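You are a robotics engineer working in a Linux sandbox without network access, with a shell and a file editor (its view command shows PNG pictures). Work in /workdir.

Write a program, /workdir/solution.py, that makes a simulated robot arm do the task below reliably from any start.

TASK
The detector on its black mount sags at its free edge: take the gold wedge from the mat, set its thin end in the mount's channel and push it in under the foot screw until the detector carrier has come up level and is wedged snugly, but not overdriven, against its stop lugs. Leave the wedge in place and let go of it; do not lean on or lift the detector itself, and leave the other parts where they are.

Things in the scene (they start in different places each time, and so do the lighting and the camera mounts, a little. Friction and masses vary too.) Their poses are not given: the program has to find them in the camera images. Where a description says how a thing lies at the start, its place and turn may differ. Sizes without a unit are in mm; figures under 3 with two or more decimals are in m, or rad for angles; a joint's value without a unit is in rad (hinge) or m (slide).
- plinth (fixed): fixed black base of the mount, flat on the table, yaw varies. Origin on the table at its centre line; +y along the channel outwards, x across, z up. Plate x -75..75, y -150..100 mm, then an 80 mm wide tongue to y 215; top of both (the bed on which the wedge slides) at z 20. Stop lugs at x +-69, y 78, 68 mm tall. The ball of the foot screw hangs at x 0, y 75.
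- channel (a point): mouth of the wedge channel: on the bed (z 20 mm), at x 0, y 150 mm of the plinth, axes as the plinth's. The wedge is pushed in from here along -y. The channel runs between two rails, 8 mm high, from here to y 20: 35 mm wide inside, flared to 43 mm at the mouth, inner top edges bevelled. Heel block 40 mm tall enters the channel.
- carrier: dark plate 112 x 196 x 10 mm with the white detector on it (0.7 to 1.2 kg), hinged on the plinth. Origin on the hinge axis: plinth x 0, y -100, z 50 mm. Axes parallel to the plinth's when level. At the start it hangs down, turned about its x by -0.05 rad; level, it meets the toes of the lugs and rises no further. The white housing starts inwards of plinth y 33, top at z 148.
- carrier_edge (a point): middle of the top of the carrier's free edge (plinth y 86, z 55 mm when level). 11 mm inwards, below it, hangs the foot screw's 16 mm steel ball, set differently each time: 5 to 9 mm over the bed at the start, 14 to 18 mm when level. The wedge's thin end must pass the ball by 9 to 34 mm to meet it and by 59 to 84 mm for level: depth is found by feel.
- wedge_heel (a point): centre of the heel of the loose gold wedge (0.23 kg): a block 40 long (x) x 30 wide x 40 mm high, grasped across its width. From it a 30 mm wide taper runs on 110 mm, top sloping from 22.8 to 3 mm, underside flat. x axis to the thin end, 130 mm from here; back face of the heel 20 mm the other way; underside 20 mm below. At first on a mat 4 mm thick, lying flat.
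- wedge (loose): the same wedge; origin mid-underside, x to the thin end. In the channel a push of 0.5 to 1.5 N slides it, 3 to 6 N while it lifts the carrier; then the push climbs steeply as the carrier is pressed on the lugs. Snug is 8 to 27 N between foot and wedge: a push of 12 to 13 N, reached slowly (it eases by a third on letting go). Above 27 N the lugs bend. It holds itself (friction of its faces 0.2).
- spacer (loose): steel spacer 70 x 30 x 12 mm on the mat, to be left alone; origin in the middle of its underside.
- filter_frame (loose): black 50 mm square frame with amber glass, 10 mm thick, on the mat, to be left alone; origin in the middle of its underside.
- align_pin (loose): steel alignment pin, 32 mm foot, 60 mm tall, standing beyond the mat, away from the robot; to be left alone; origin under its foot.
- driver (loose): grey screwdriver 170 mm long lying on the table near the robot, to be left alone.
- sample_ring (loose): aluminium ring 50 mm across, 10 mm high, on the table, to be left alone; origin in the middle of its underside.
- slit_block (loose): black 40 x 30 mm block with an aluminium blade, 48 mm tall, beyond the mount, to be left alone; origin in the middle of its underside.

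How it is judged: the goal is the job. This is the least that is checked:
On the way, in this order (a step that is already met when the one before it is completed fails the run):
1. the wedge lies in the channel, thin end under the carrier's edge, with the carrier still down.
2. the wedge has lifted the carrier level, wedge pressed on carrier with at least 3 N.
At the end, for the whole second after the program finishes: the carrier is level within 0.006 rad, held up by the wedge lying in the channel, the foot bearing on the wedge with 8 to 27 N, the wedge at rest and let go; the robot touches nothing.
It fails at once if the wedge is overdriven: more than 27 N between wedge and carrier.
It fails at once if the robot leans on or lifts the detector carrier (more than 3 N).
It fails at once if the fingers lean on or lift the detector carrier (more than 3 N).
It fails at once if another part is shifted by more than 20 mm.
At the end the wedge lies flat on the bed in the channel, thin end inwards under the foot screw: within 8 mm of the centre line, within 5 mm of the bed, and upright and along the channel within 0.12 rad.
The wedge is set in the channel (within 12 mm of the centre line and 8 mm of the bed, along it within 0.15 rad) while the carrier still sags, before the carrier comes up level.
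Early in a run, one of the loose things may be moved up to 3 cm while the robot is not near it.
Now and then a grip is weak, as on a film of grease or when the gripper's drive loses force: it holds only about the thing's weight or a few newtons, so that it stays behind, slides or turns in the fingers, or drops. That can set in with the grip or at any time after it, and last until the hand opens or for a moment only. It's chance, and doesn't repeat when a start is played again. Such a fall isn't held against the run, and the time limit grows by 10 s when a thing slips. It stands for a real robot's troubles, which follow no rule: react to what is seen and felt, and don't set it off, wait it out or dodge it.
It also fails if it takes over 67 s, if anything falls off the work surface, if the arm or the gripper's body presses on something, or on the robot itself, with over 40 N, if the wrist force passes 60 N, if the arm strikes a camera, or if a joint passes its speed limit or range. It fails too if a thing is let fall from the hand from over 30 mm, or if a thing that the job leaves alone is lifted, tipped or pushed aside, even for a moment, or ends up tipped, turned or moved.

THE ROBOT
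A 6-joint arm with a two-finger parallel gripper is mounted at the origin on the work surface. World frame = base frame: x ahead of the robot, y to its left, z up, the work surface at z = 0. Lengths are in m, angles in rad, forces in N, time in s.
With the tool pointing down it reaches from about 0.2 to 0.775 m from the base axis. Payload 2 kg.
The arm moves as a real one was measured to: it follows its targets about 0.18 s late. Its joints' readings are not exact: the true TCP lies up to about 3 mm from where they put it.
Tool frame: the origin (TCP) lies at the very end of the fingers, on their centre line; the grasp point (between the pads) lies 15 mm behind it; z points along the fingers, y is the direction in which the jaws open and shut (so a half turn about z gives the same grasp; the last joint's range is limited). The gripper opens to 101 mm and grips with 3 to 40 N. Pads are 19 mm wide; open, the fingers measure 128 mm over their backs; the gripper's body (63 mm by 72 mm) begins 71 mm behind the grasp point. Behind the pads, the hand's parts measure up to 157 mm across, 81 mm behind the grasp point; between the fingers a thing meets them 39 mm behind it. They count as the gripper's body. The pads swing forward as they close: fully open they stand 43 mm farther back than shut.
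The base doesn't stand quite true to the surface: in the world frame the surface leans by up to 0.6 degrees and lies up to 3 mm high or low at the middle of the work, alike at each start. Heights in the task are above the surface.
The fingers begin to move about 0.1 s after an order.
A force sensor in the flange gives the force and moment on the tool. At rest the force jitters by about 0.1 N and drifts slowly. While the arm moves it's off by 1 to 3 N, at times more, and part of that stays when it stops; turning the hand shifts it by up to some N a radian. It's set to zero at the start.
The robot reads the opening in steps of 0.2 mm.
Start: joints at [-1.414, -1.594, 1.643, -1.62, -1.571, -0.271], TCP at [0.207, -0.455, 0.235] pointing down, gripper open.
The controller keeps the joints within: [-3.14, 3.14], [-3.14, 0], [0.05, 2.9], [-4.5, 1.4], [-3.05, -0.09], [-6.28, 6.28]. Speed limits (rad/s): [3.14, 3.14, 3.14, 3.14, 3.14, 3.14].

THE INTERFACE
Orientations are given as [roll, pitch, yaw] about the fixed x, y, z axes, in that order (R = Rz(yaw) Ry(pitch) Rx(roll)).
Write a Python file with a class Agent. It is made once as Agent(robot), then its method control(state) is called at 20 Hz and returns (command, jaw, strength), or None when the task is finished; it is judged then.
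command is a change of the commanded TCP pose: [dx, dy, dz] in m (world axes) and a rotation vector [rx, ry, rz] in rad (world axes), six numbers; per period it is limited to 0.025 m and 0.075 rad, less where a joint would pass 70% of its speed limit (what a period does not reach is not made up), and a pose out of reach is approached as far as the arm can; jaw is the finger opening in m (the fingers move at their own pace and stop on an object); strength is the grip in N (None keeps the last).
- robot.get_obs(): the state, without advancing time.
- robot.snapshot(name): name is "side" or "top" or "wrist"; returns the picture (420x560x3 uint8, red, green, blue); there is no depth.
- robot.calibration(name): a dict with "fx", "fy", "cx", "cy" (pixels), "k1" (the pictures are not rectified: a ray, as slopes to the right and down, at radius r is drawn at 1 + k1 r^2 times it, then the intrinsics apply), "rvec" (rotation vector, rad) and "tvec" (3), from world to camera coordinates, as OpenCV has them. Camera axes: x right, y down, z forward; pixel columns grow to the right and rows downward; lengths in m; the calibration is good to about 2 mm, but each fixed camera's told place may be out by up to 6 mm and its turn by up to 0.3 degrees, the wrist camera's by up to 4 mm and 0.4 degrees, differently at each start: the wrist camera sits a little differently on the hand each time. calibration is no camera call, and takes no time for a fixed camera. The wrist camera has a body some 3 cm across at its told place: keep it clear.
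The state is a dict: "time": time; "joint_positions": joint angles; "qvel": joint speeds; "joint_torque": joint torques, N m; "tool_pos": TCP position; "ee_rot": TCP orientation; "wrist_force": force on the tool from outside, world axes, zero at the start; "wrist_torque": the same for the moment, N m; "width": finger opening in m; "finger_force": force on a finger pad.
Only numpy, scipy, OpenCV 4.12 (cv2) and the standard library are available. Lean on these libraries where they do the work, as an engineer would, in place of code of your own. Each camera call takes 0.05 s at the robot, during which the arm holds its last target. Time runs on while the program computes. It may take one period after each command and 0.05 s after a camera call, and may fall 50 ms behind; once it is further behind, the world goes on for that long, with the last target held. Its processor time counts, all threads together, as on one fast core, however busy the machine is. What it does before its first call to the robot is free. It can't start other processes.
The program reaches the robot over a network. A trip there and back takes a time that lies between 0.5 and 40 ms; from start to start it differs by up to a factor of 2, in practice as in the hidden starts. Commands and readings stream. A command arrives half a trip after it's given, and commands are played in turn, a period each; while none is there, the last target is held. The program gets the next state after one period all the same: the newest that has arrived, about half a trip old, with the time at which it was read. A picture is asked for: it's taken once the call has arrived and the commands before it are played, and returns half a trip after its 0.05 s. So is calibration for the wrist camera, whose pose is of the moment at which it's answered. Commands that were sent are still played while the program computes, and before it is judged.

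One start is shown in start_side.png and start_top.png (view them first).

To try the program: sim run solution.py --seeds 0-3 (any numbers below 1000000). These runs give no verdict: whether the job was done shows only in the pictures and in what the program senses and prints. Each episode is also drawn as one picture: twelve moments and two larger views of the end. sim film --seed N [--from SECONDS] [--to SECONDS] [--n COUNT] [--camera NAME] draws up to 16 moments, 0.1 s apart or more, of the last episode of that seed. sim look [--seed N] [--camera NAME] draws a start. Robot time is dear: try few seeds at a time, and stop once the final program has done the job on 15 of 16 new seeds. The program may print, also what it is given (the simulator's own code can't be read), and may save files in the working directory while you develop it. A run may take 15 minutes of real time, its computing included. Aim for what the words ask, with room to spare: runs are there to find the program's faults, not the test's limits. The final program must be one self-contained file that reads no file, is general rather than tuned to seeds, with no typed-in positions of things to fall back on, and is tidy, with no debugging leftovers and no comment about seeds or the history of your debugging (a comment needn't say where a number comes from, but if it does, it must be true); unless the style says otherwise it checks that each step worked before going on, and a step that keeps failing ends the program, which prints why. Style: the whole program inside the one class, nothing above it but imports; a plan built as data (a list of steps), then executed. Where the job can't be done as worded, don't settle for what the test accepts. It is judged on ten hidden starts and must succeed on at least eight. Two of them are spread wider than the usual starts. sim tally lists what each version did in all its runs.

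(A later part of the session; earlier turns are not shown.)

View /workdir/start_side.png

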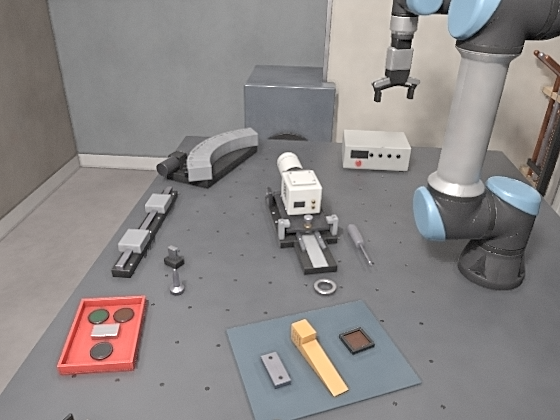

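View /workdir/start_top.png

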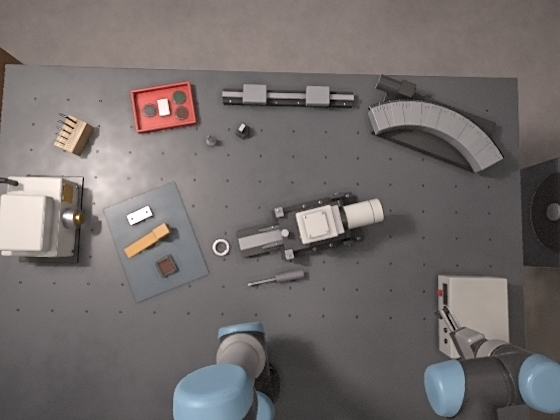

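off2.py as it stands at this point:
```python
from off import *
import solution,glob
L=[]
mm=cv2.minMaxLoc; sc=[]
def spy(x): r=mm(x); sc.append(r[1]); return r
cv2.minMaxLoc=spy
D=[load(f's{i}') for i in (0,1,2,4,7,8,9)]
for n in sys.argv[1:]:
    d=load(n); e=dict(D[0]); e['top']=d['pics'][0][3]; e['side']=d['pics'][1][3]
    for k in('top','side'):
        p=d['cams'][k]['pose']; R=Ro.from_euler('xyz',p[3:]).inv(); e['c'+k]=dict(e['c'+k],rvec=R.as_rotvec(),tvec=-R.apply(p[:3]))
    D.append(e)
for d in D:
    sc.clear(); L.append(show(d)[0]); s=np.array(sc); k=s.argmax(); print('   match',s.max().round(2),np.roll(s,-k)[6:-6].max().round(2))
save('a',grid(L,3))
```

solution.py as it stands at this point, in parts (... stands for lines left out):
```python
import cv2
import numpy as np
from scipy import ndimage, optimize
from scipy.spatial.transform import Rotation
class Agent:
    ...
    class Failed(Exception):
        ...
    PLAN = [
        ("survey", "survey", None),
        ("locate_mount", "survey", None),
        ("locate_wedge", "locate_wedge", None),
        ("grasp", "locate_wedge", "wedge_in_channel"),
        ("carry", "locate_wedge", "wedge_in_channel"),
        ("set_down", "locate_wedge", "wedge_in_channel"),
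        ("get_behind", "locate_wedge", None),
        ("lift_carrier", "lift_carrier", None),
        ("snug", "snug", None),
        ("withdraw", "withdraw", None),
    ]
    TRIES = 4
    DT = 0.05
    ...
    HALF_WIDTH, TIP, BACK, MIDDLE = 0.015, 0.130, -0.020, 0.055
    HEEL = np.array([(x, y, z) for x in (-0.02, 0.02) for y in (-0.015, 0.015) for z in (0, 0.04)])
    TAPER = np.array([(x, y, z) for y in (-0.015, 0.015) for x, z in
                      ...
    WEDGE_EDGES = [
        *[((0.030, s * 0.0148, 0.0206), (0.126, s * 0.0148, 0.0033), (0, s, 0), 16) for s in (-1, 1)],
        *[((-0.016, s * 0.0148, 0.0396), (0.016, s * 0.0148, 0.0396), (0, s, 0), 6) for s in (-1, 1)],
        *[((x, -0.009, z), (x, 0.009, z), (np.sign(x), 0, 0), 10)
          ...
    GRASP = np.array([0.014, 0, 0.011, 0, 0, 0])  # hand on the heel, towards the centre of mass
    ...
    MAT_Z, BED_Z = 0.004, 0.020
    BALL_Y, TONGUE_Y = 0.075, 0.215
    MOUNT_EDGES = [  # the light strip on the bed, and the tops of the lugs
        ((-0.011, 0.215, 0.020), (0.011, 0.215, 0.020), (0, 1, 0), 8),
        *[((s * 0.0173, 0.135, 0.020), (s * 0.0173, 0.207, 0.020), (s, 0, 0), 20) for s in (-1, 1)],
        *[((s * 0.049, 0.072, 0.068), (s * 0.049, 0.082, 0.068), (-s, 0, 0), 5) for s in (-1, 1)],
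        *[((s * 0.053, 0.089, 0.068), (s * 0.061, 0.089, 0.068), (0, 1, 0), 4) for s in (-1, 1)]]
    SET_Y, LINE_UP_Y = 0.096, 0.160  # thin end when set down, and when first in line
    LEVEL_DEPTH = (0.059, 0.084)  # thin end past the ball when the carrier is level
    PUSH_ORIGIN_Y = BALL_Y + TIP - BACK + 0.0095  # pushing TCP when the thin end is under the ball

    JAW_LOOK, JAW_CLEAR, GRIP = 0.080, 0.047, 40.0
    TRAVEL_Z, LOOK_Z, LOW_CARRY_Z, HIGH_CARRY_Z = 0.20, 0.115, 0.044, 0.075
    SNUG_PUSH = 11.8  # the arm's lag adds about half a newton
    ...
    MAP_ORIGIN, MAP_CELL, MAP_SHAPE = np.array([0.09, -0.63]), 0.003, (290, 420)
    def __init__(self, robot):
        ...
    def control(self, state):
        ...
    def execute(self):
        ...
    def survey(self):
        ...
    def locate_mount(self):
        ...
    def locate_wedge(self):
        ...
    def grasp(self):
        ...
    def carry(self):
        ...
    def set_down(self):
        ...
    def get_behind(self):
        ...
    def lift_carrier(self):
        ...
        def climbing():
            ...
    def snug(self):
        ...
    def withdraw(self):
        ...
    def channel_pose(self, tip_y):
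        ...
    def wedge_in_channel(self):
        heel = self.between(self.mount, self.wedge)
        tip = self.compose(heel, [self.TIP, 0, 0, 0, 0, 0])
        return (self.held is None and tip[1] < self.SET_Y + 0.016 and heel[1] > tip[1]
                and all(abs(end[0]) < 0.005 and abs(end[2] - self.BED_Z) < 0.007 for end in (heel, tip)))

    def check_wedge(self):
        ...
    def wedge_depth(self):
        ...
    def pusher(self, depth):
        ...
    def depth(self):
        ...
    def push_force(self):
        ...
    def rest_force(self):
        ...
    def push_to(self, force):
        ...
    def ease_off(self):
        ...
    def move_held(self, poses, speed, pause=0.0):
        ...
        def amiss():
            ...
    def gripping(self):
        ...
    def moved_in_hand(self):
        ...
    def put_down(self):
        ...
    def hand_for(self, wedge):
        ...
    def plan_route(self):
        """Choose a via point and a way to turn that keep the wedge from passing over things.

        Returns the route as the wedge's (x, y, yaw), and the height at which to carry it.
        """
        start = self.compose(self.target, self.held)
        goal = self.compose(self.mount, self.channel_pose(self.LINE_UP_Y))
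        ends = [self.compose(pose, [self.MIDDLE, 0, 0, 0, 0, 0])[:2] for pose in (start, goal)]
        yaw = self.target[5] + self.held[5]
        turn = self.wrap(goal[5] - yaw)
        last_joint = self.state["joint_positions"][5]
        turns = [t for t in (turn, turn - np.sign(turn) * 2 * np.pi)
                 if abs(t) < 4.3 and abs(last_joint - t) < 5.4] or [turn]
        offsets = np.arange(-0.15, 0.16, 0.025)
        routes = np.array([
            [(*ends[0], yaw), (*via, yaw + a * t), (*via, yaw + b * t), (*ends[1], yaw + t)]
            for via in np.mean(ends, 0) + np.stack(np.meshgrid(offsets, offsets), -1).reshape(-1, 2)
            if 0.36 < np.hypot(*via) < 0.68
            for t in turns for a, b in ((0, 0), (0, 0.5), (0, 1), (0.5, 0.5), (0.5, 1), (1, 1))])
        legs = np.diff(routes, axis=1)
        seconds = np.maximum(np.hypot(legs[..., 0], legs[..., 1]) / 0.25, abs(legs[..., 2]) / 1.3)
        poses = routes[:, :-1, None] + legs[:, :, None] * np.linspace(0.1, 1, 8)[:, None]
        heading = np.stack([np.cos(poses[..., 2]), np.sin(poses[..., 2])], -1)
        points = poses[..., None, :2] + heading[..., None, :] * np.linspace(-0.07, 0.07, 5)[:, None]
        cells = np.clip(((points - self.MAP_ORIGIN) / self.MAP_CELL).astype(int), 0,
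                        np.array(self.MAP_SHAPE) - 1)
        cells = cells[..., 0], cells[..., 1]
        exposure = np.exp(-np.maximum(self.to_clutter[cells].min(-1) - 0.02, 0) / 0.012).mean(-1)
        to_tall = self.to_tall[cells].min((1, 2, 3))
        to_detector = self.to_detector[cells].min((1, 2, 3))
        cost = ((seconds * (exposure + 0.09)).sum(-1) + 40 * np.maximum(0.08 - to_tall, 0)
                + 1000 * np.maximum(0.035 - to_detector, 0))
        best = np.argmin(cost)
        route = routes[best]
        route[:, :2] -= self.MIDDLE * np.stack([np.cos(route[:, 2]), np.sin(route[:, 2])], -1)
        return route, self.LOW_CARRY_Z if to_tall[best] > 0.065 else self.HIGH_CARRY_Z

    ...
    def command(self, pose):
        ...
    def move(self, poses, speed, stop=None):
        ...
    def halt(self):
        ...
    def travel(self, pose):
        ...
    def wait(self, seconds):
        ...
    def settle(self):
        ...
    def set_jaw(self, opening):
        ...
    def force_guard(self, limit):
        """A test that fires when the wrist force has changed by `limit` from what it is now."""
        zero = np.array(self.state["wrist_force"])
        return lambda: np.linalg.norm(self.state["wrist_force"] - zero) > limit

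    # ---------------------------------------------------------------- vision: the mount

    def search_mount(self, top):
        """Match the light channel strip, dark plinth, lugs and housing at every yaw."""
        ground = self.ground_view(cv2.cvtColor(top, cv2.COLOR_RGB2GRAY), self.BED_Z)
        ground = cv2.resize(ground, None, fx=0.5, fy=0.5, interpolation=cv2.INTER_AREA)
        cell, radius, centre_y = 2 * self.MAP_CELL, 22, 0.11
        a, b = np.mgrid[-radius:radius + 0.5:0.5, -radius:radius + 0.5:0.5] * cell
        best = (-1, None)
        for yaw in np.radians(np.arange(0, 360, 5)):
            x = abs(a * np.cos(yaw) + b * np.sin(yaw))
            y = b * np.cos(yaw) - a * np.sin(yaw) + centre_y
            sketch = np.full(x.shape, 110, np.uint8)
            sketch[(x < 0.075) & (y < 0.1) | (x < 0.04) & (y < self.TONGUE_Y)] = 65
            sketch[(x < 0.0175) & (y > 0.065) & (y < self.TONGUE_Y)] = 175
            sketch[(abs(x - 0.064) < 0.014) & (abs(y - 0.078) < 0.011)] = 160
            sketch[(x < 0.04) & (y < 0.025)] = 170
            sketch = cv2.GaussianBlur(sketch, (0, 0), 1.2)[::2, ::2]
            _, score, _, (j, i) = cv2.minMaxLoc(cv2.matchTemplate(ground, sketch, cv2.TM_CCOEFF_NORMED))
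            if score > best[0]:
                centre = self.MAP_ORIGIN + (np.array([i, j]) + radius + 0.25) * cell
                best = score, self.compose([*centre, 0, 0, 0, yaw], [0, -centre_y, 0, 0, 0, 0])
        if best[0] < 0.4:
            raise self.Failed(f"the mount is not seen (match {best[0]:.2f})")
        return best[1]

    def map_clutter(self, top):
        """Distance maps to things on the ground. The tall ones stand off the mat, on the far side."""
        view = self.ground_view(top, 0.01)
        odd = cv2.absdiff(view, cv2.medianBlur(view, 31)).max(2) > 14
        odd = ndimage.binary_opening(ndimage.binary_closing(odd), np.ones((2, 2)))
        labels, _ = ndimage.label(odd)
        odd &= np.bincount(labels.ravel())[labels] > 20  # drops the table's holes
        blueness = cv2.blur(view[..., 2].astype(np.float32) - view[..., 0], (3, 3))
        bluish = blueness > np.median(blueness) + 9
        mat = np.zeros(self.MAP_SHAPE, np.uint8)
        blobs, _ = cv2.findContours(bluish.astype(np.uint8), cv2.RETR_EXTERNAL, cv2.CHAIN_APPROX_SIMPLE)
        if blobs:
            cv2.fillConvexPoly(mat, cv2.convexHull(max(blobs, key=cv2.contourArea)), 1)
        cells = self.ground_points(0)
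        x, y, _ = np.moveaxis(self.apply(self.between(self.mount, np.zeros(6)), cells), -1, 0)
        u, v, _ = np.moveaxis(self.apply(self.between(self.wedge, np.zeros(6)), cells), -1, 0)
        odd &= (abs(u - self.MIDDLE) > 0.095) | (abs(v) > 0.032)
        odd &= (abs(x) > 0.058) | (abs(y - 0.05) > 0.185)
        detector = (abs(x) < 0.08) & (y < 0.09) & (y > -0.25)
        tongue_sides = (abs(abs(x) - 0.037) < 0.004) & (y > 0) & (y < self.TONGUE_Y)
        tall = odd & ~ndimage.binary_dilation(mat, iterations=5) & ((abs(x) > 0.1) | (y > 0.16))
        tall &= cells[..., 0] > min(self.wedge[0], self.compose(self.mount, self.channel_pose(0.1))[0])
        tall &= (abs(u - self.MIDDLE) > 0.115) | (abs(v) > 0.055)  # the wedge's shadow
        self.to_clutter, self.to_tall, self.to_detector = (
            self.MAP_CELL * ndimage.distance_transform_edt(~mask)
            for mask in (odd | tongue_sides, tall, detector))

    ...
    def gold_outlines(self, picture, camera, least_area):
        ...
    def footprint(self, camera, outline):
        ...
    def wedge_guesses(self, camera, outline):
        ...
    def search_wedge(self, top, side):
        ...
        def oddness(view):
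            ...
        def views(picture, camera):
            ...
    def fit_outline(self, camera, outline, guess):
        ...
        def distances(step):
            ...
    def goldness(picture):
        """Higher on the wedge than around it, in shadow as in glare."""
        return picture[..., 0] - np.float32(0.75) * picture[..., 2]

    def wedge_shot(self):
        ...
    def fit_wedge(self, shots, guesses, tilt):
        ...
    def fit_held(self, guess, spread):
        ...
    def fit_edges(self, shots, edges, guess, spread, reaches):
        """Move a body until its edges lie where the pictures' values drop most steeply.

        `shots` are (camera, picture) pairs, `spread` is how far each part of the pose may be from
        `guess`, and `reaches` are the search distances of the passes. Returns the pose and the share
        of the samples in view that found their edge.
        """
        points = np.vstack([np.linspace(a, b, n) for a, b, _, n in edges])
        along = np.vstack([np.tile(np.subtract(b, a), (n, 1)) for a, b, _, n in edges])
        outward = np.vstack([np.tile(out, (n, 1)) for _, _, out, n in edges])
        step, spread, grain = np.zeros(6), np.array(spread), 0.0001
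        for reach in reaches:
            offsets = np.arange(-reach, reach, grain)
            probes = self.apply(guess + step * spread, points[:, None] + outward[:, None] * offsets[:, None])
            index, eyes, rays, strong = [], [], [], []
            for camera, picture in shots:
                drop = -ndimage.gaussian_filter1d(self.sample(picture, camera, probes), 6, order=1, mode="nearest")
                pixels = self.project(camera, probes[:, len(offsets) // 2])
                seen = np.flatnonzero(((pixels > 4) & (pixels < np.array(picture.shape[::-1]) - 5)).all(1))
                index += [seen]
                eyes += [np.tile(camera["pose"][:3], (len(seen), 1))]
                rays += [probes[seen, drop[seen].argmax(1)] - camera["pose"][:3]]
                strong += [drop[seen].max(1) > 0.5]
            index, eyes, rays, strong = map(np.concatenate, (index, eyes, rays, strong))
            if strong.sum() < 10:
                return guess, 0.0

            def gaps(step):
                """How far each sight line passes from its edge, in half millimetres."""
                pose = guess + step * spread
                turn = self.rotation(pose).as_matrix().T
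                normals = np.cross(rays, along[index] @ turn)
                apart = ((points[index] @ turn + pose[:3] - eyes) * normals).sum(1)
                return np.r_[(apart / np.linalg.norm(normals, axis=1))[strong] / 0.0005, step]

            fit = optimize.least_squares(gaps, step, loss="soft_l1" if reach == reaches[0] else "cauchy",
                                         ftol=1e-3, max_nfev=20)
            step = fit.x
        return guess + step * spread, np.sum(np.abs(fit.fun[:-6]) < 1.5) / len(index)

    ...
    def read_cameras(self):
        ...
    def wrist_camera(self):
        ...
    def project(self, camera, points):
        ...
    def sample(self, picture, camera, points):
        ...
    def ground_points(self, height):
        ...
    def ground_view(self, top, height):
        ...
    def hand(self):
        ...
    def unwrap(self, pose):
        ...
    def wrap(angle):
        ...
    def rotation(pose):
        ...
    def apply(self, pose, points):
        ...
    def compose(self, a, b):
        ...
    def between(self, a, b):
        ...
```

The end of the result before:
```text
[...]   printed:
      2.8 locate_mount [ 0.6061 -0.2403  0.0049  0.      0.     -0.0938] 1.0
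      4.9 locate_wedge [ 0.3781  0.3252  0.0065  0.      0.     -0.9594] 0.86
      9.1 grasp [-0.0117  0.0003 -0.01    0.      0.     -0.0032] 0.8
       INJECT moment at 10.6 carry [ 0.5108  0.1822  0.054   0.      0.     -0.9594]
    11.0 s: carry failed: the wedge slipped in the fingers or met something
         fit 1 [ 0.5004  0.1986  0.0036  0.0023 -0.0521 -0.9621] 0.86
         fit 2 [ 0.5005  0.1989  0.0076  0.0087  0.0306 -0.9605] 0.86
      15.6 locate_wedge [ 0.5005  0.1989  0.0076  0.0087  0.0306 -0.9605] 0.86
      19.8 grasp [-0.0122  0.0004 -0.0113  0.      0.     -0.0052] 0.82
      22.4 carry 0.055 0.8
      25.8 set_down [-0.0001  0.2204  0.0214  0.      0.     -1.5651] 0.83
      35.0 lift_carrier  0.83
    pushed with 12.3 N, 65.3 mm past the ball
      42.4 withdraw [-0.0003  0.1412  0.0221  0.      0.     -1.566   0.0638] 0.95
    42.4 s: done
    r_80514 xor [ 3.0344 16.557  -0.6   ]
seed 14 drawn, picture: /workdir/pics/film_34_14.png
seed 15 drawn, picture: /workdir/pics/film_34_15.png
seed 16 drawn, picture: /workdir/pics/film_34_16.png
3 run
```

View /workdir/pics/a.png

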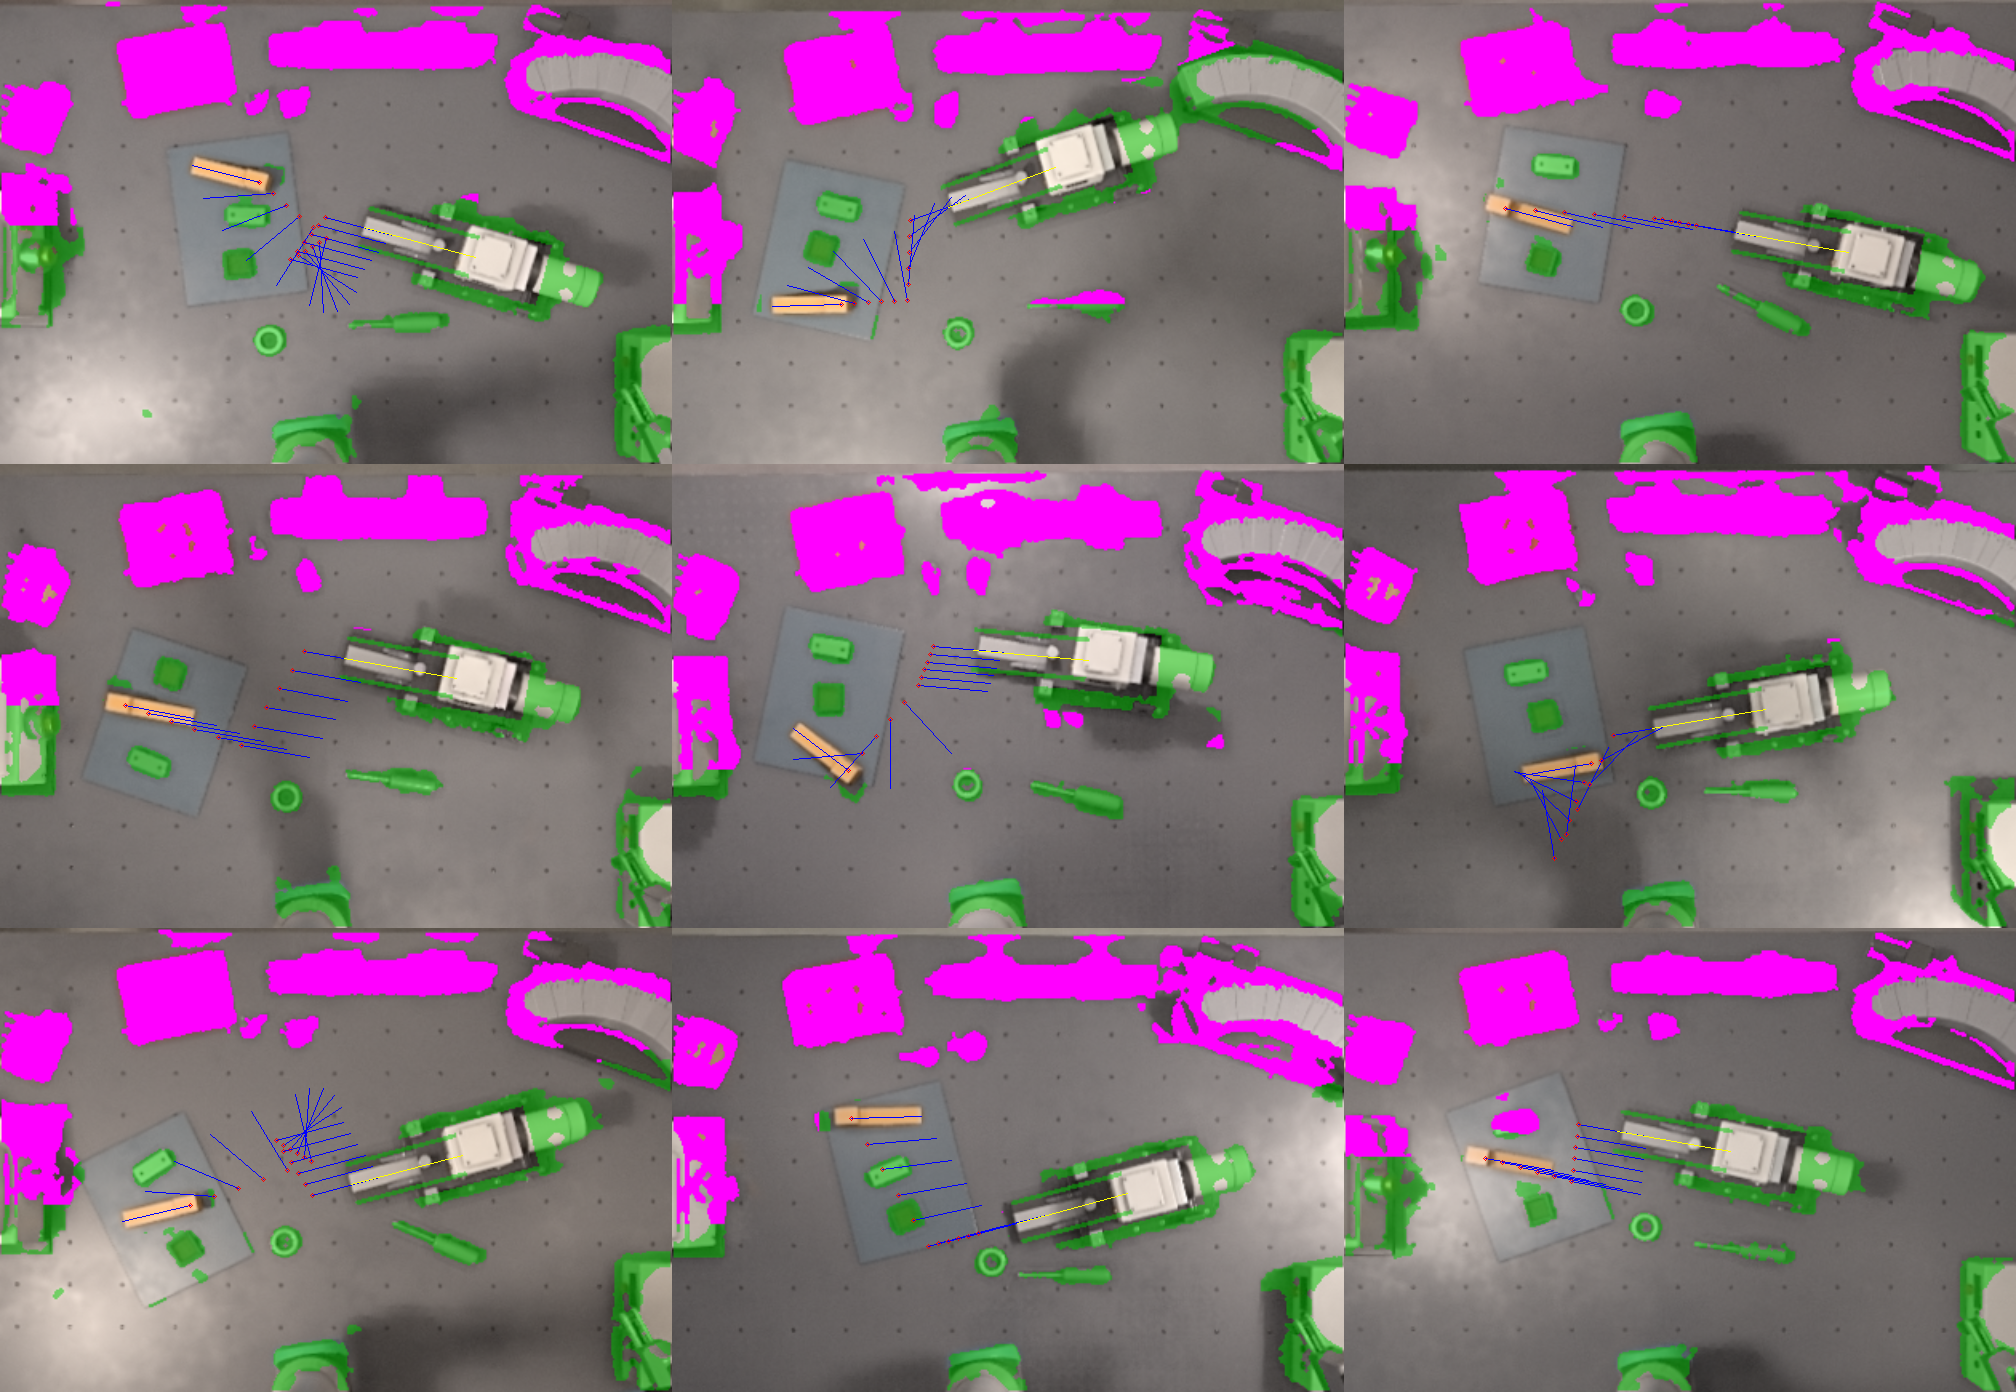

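```bash
cd /workdir; python3 - <<'E'
s=open('solution.py').read()
def rep(a,b):
    global s
    assert s.count(a)==1,a
    s=s.replace(a,b)
def cut(a,b,new):
    global s
    i=s.index(a); j=s.index(b,i); s=s[:i]+new+s[j:]
cut("        exposure = np.exp","        best = np.argmin",'''        to_tall = self.to_tall[cells].min(-1)
        clearance = np.minimum(self.to_clutter[cells].min(-1) - 0.02, to_tall - 0.055)
        exposure = np.exp(-np.maximum(clearance, 0) / 0.012).mean(-1)
        intrusion = np.maximum(0.035 - self.to_detector[cells].min((1, 2, 3)), 0)
        cost = (seconds * (exposure + 0.09)).sum(-1) + 1000 * intrusion
''')
rep("to_tall[best] > 0.065","to_tall[best].min() > 0.065")
rep("0.096, 0.160","0.099, 0.160"); rep("self.SET_Y + 0.016","self.SET_Y + 0.013")
rep('''        """Higher on the wedge than around it, in shadow as in glare."""
        return picture[..., 0] - np.float32(0.75) * picture[..., 2]
''','''        """Two layers: warm colour for the wedge's outline, and a little brightness for its step."""
        return cv2.transform(picture.astype(np.float32), np.array([[1, 0, -0.75], [0.4, 0, 0]]))
''')
rep('''                drop = -ndimage.gaussian_filter1d(self.sample(picture, camera, probes), 6, order=1, mode="nearest")
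''','''                profiles = np.atleast_3d(self.sample(picture, camera, probes))
                drop = -ndimage.gaussian_filter1d(profiles, 6, axis=1, order=1, mode="nearest").min(2)
''')
rep("np.array(picture.shape[::-1]) - 5","np.array(picture.shape[1::-1]) - 5")
cut("    def search_mount","    def map_clutter",'''    def search_mount(self, top):
        """Match a sketch of the mount's front at every yaw, as a whole and its tongue alone."""
        ground = self.ground_view(cv2.cvtColor(top, cv2.COLOR_RGB2GRAY), self.BED_Z)
        ground = cv2.resize(ground, None, fx=0.5, fy=0.5, interpolation=cv2.INTER_AREA)
        cell, radius, centre_y = 2 * self.MAP_CELL, 22, 0.13
        a, b = np.mgrid[-radius:radius + 0.5:0.5, -radius:radius + 0.5:0.5] * cell
        best = (-1, None)
        for yaw in np.radians(np.arange(0, 360, 5)):
            x = abs(a * np.cos(yaw) + b * np.sin(yaw))
            y = b * np.cos(yaw) - a * np.sin(yaw) + centre_y
            sketch = np.full(x.shape, 110, np.uint8)  # table
            sketch[(x < 0.075) & (y < 0.1) | (x < 0.04) & (y < self.TONGUE_Y)] = 65  # plinth
            sketch[(x < 0.0175) & (y > 0.065) & (y < self.TONGUE_Y)] = 175  # strip
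            sketch[(abs(x - 0.064) < 0.014) & (abs(y - 0.078) < 0.011)] = 160  # lugs
            sketch[(x < 0.04) & (y < 0.025)] = 190  # housing
            sketch = cv2.GaussianBlur(sketch, (0, 0), 1.2)[::2, ::2]
            match = sum(cv2.matchTemplate(ground[part], sketch[part], cv2.TM_CCOEFF_NORMED)
                        for part in (np.s_[:, :], np.s_[11:-11, 11:-11])) / 2
            _, score, _, (j, i) = cv2.minMaxLoc(match)
            if score > best[0]:
                centre = self.MAP_ORIGIN + (np.array([i, j]) + radius + 0.25) * cell
                best = score, self.compose([*centre, 0, 0, 0, yaw], [0, -centre_y, 0, 0, 0, 0])
        if best[0] < 0.4:
            raise self.Failed(f"the mount is not seen (match {best[0]:.2f})")
        return best[1]

''')
open('solution.py','w').write(s)
E
sed -i 's/for i in (0,1,2,4,7,8,9)/for i in range(12)/; s/grid(L,3)/grid([cv2.resize(l,None,fx=.72,fy=.72) for l in L],4)/' off2.py; python3 off2.py r_6853 r_49681 r_72851 r_53517 r_80514 | paste - - | cut -c1-170; python3 t2.py r_80514 r_51052 r_53517 | sed 's/np.float64//g;s/array//g' | cut -c1-300
```

View /workdir/pics/a.png

```text
[ 0.4779 -0.2621 -0.2618] [0.6173 0.143  0.005  0.     0.     1.3233] 0.044 [0.1331 0.048  0.0568 0.0313]	   match 0.84 0.63
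[ 0.646  -0.0907  0.3491] [0.3891 0.3116 0.0042 0.     0.     1.5927] 0.044 [0.1121 0.0454 0.0473 0.0336]	   match 0.8 0.62
[ 0.4719 -0.3161 -0.2618] [ 0.5692  0.3275  0.0047  0.      0.     -1.8367] 0.044 [0.1265 0.0365 0.0527 0.0147]	   match 0.82 0.63
[ 0.5228 -0.32    0.0873] [0.3698 0.2416 0.0046 0.     0.     1.5516] 0.044 [0.1134 0.0425 0.0514 0.0289]	   match 0.78 0.62
[ 0.5609 -0.2285 -0.1745] [ 0.507   0.3955  0.0077  0.      0.     -1.7522] 0.044 [0.1175 0.0351 0.0469 0.0134]	   match 0.78 0.66
[ 0.6682 -0.194  -0.0873] [ 0.3877  0.2633  0.0043  0.      0.     -1.1173] 0.075 [0.1108 0.038  0.0451 0.0148]	   match 0.78 0.61
[ 0.4402 -0.17   -0.0873] [ 0.4345  0.4087  0.0073  0.      0.     -1.3248] 0.044 [0.132  0.0548 0.0512 0.017 ]	   match 0.77 0.62
[ 0.5962 -0.152  -0.0873] [0.3856 0.2987 0.0041 0.     0.     0.926 ] 0.044 [0.1342 0.042  0.0495 0.0292]	   match 0.68 0.67
[ 0.4981 -0.1625  0.1745] [0.398  0.1659 0.0061 0.     0.     1.7428] 0.044 [0.133  0.0419 0.0487 0.027 ]	   match 0.79 0.63
[ 0.5331 -0.2381  0.2618] [0.4392 0.2731 0.0043 0.     0.     1.7948] 0.044 [0.1359 0.0467 0.051  0.0308]	   match 0.82 0.61
[ 0.5849 -0.1925 -0.1745] [0.3963 0.1982 0.0047 0.     0.     1.4637] 0.044 [0.1498 0.0344 0.0479 0.0348]	   match 0.81 0.6
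[ 0.5139 -0.1481 -0.2618] [ 0.431   0.2794  0.0061  0.      0.     -1.2831] 0.044 [0.1298 0.0462 0.0485 0.0161]	   match 0.8 0.6
[ 0.4611 -0.2261  0.2618] [ 0.6021  0.2929  0.0055  0.      0.     -1.5313] 0.075 [0.1385 0.0381 0.0462 0.0178]	   match 0.73 0.62
[ 0.5369 -0.1025 -0.1745] [ 0.5287  0.3644  0.0031  0.      0.     -1.7572] 0.075 [0.1283 0.0378 0.0498 0.014 ]	   match 0.79 0.6
[ 0.6411 -0.1601  0.2618] [ 0.4962  0.1505  0.0056  0.      0.     -0.0196] 0.044 [0.1289 0.0429 0.0501 0.0136]	   match 0.69 0.61
[ 0.5849 -0.0365 -0.1745] [ 0.3032  0.3798  0.0065  0.      0.     -1.3722] 0.075 [0.1304 0.0518 0.0504 0.0154]	   match 0.71 0.66
[ 0.6195 -0.2485  0.    ] [ 0.3785  0.3179  0.0055  0.      0.     -0.9615] 0.044 [0.1174 0.0372 0.0473 0.0162]	   match 0.71 0.67
r_80514 [ 0.6061 -0.2403  0.0049  0.      0.     -0.0938]
0 locate_mount (([ 0.6061, -0.2403,  0.0049,  0.    ,  0.    , -0.0937]), (1.0))
1 locate_wedge 0 (([0.4417, 0.2351, 0.0434, 0.    , 0.    , 2.1864]), (0.6351351351351351)) (([ 0.3782,  0.3252,  0.0065,  0.    ,  0.    , -0.9595]), (1.0))
1 locate_wedge 0.1 (([ 0.4312,  0.2494, -0.0194, -0.0028, -0.5391,  2.1817]), (0.8378378378378378)) (([ 0.3782,  0.3253,  0.0067,  0.0026,  0.0067, -0.9598]), (1.0))
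2 held [-0.0137 -0.     -0.0112] [-0.0116  0.0003 -0.0098  0.      0.     -0.0031] 0.95
   [3 0.0 0.2 0.8 0.86]   [4 0.0 0.1 0.8 0.88]   [5 0.0 0.1 0.8 0.88]   [6 0.0 0.1 0.9 0.88]   [7 0.0 0.2 1.0 0.88]   [8 0.0 0.1 0.7 0.86]   [9 0.0 0.0 0.4 0.88]   [10 0.0 2.9 19.5 0.60]11 locate_wedge 0 (([0.5635, 0.11  , 0.0405, 0.    , 0.    , 2.1924]), (0.6486486486486487)) (([ 0.5002,  0.1987, 
11 locate_wedge 0.1 (([ 0.5523,  0.1243, -0.0217, -0.0024, -0.6152,  2.1836]), (0.8513513513513513)) (([ 0.5002,  0.1987,  0.0072,  0.0029,  0.0353, -0.9591]), (1.0))
12 locate_wedge 0 (([0.5726, 0.0989, 0.0605, 0.    , 0.    , 2.1963]), (0.5405405405405406)) (([ 0.5008,  0.1982,  0.0075,  0.    ,  0.    , -0.9587]), (0.9054054054054054))
12 locate_wedge 0.1 (([ 0.5545,  0.1216, -0.0161, -0.0013, -0.4913,  2.1826]), (0.8378378378378378)) (([ 0.5004,  0.1988,  0.0081,  0.0026,  0.0372, -0.9585]), (1.0))
   two (([ 0.5004,  0.1989,  0.008 ,  0.0075,  0.0406, -0.9596]), (1.0)) [-0.1463  0.4273  0.0031  0.0075  0.0406 -0.8659]
13 held [-0.0143 -0.     -0.0109] [-0.0108  0.0003 -0.01    0.      0.     -0.0049] 0.9482758620689655
   [14 0.0 0.7 2.0 0.95]   [15 0.0 0.7 1.9 0.95]   [16 0.0 0.7 1.9 0.95]   [17 0.0 0.6 1.8 0.95]   [18 0.0 0.6 1.9 0.95]   [19 0.0 0.7 2.1 0.95]   [20 0.0 0.7 2.3 0.91]   [21 0.0 0.6 2.1 0.86]   [22 0.0 0.7 2.2 0.88]   [23 0.0 0.7 2.1 0.91]   [24 0.0 0.7 2.0 0.93]   [25 0.0 0.7 2.1 0.91]   [26 0.0 0
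 27 set_down [-0.0001  0.2254  0.0215  0.      0.     -1.5646] 0.9833333333333333

 28 withdraw [-0.0003  0.1408  0.0234  0.      0.     -1.5659] 0.9545454545454546

 29 withdraw [-0.0003  0.1407  0.0234  0.      0.     -1.5651] 0.9545454545454546
r_51052 [ 0.4666 -0.3117  0.0016  0.      0.     -0.2501]
0 locate_mount (([ 0.4666, -0.3117,  0.0016,  0.    ,  0.    , -0.2486]), (1.0))
1 locate_mount (([ 0.4666, -0.3117,  0.0016,  0.    ,  0.    , -0.2501]), (1.0))
2 locate_wedge 0 (([0.5287, 0.2264, 0.0377, 0.    , 0.    , 1.2691]), (0.6216216216216216)) (([ 0.561 ,  0.3304,  0.0037,  0.    ,  0.    , -1.8473]), (0.9594594594594594))
2 locate_wedge 0.1 (([ 0.5351,  0.239 , -0.0178,  0.0007, -0.4445,  1.2943]), (0.8513513513513513)) (([ 0.5609,  0.3302,  0.0017, -0.0005, -0.0389, -1.847 ]), (1.0))
3 held [-0.0137 -0.     -0.012 ] [-0.0133 -0.001  -0.0113  0.      0.      0.0075] 0.9333333333333333
   [4 0.0 -1.5 -3.0 0.95]   [5 0.0 -1.6 -3.1 0.95]   [6 0.0 -1.6 -3.3 0.95]   [7 0.0 -1.6 -3.5 0.93]   [8 0.0 -1.7 -3.5 0.93]   [9 0.0 -1.6 -3.5 0.93]   [10 0.0 -1.8 -3.7 0.93]   [11 0.0 -1.8 -3.8 0.93]   [12 0.0 -1.5 -3.3 0.93]   [13 0.0 -1.4 -3.2 0.93]   [14 0.0 -1.5 -3.3 0.93]   [15 0.0 -1.5 -3.3
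 23 set_down [ 0.0002  0.2281  0.0202  0.      0.     -1.5697] 0.967741935483871

 24 withdraw [-0.0005  0.1402  0.02    0.      0.     -1.5878] 0.8409090909090909

 25 withdraw [-0.0004  0.1403  0.0198  0.      0.     -1.5873] 0.8409090909090909
r_53517 [ 0.5726 -0.0497  0.0039  0.      0.     -0.2781]
0 locate_mount (([ 0.5728, -0.0492,  0.0032,  0.    ,  0.    , -0.2774]), (0.9230769230769231))
1 locate_mount (([ 0.5726, -0.0497,  0.0038,  0.    ,  0.    , -0.2782]), (0.9393939393939394))
2 locate_wedge 0 (([0.3279, 0.2716, 0.0394, 0.    , 0.    , 1.7752]), (0.6486486486486487)) (([ 0.3061,  0.3774,  0.0061,  0.    ,  0.    , -1.3736]), (1.0))
2 locate_wedge 0.1 (([ 0.324 ,  0.2873, -0.02  , -0.0014, -0.5747,  1.7681]), (0.8513513513513513)) (([ 0.3064,  0.3749,  0.0222, -0.0018,  0.2105, -1.373 ]), (0.8648648648648649))
3 held [-0.0137 -0.     -0.0114] [-0.0108  0.0035 -0.0094  0.      0.     -0.0209] 0.8103448275862069
   [4 0.0 -0.3 -1.0 0.86]   [5 0.0 -0.3 -1.4 0.81]   [6 0.0 -0.3 -1.1 0.86]   [7 0.0 -0.3 -1.1 0.83]   [8 0.0 -0.3 -0.9 0.84]   [9 0.0 -0.3 -1.1 0.84]   [10 0.0 -0.4 -1.2 0.83]   [11 0.0 -0.4 -1.3 0.86]   [12 0.0 -0.5 -1.6 0.83]   [13 0.0 5.5 25.1 0.43]14 locate_wedge 0 (([0.6118, 0.2257, 0.0376, 0.
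14 locate_wedge 0.1 (([ 0.6093,  0.2427, -0.0236, -0.001 , -0.5731,  1.688 ]), (0.8513513513513513)) (([ 0.5987,  0.3339,  0.0032,  0.0016,  0.0076, -1.4541]), (1.0))
15 locate_wedge 0 (([0.6152, 0.2112, 0.0581, 0.    , 0.    , 1.7015]), (0.5405405405405406)) (([ 0.5989,  0.3336,  0.0041,  0.    ,  0.    , -1.4532]), (1.0))
15 locate_wedge 0.1 (([ 0.61  ,  0.2392, -0.0166, -0.0005, -0.4586,  1.6865]), (0.8513513513513513)) (([ 0.599 ,  0.3337,  0.0042,  0.0019,  0.0057, -1.4536]), (1.0))
   two (([ 0.5989,  0.3339,  0.004 ,  0.0052,  0.0121, -1.4547]), (1.0)) [-0.08    0.3761  0.0002  0.0052  0.0121 -1.1765]
16 held [-0.0141 -0.     -0.0112] [-0.0115  0.0036 -0.0108  0.      0.     -0.0218] 0.9491525423728814
   [17 0.0 -0.2 -0.3 0.93]   [18 0.0 -0.2 -0.4 0.95]   [19 0.0 -0.2 -0.5 0.95]   [20 0.0 -0.2 -0.4 0.93]   [21 0.0 -0.3 -0.7 0.95]   [22 0.0 -0.2 -0.3 0.93]   [23 0.0 -0.3 -0.4 0.92]   [24 0.0 -0.2 -0.4 0.95]   [25 0.0 -0.3 -0.4 0.95]   [26 0.0 -0.3 -0.5 0.95]   [27 0.0 -0.1 -0.3 0.95]
 28 set_down [ 0.0001  0.2271  0.0207  0.      0.     -1.5671] 1.0

 29 withdraw [-0.0006  0.1366  0.0209  0.      0.     -1.5345] 0.3333333333333333

 30 withdraw [-0.0006  0.1367  0.0207  0.      0.     -1.5331] 0.3333333333333333
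```

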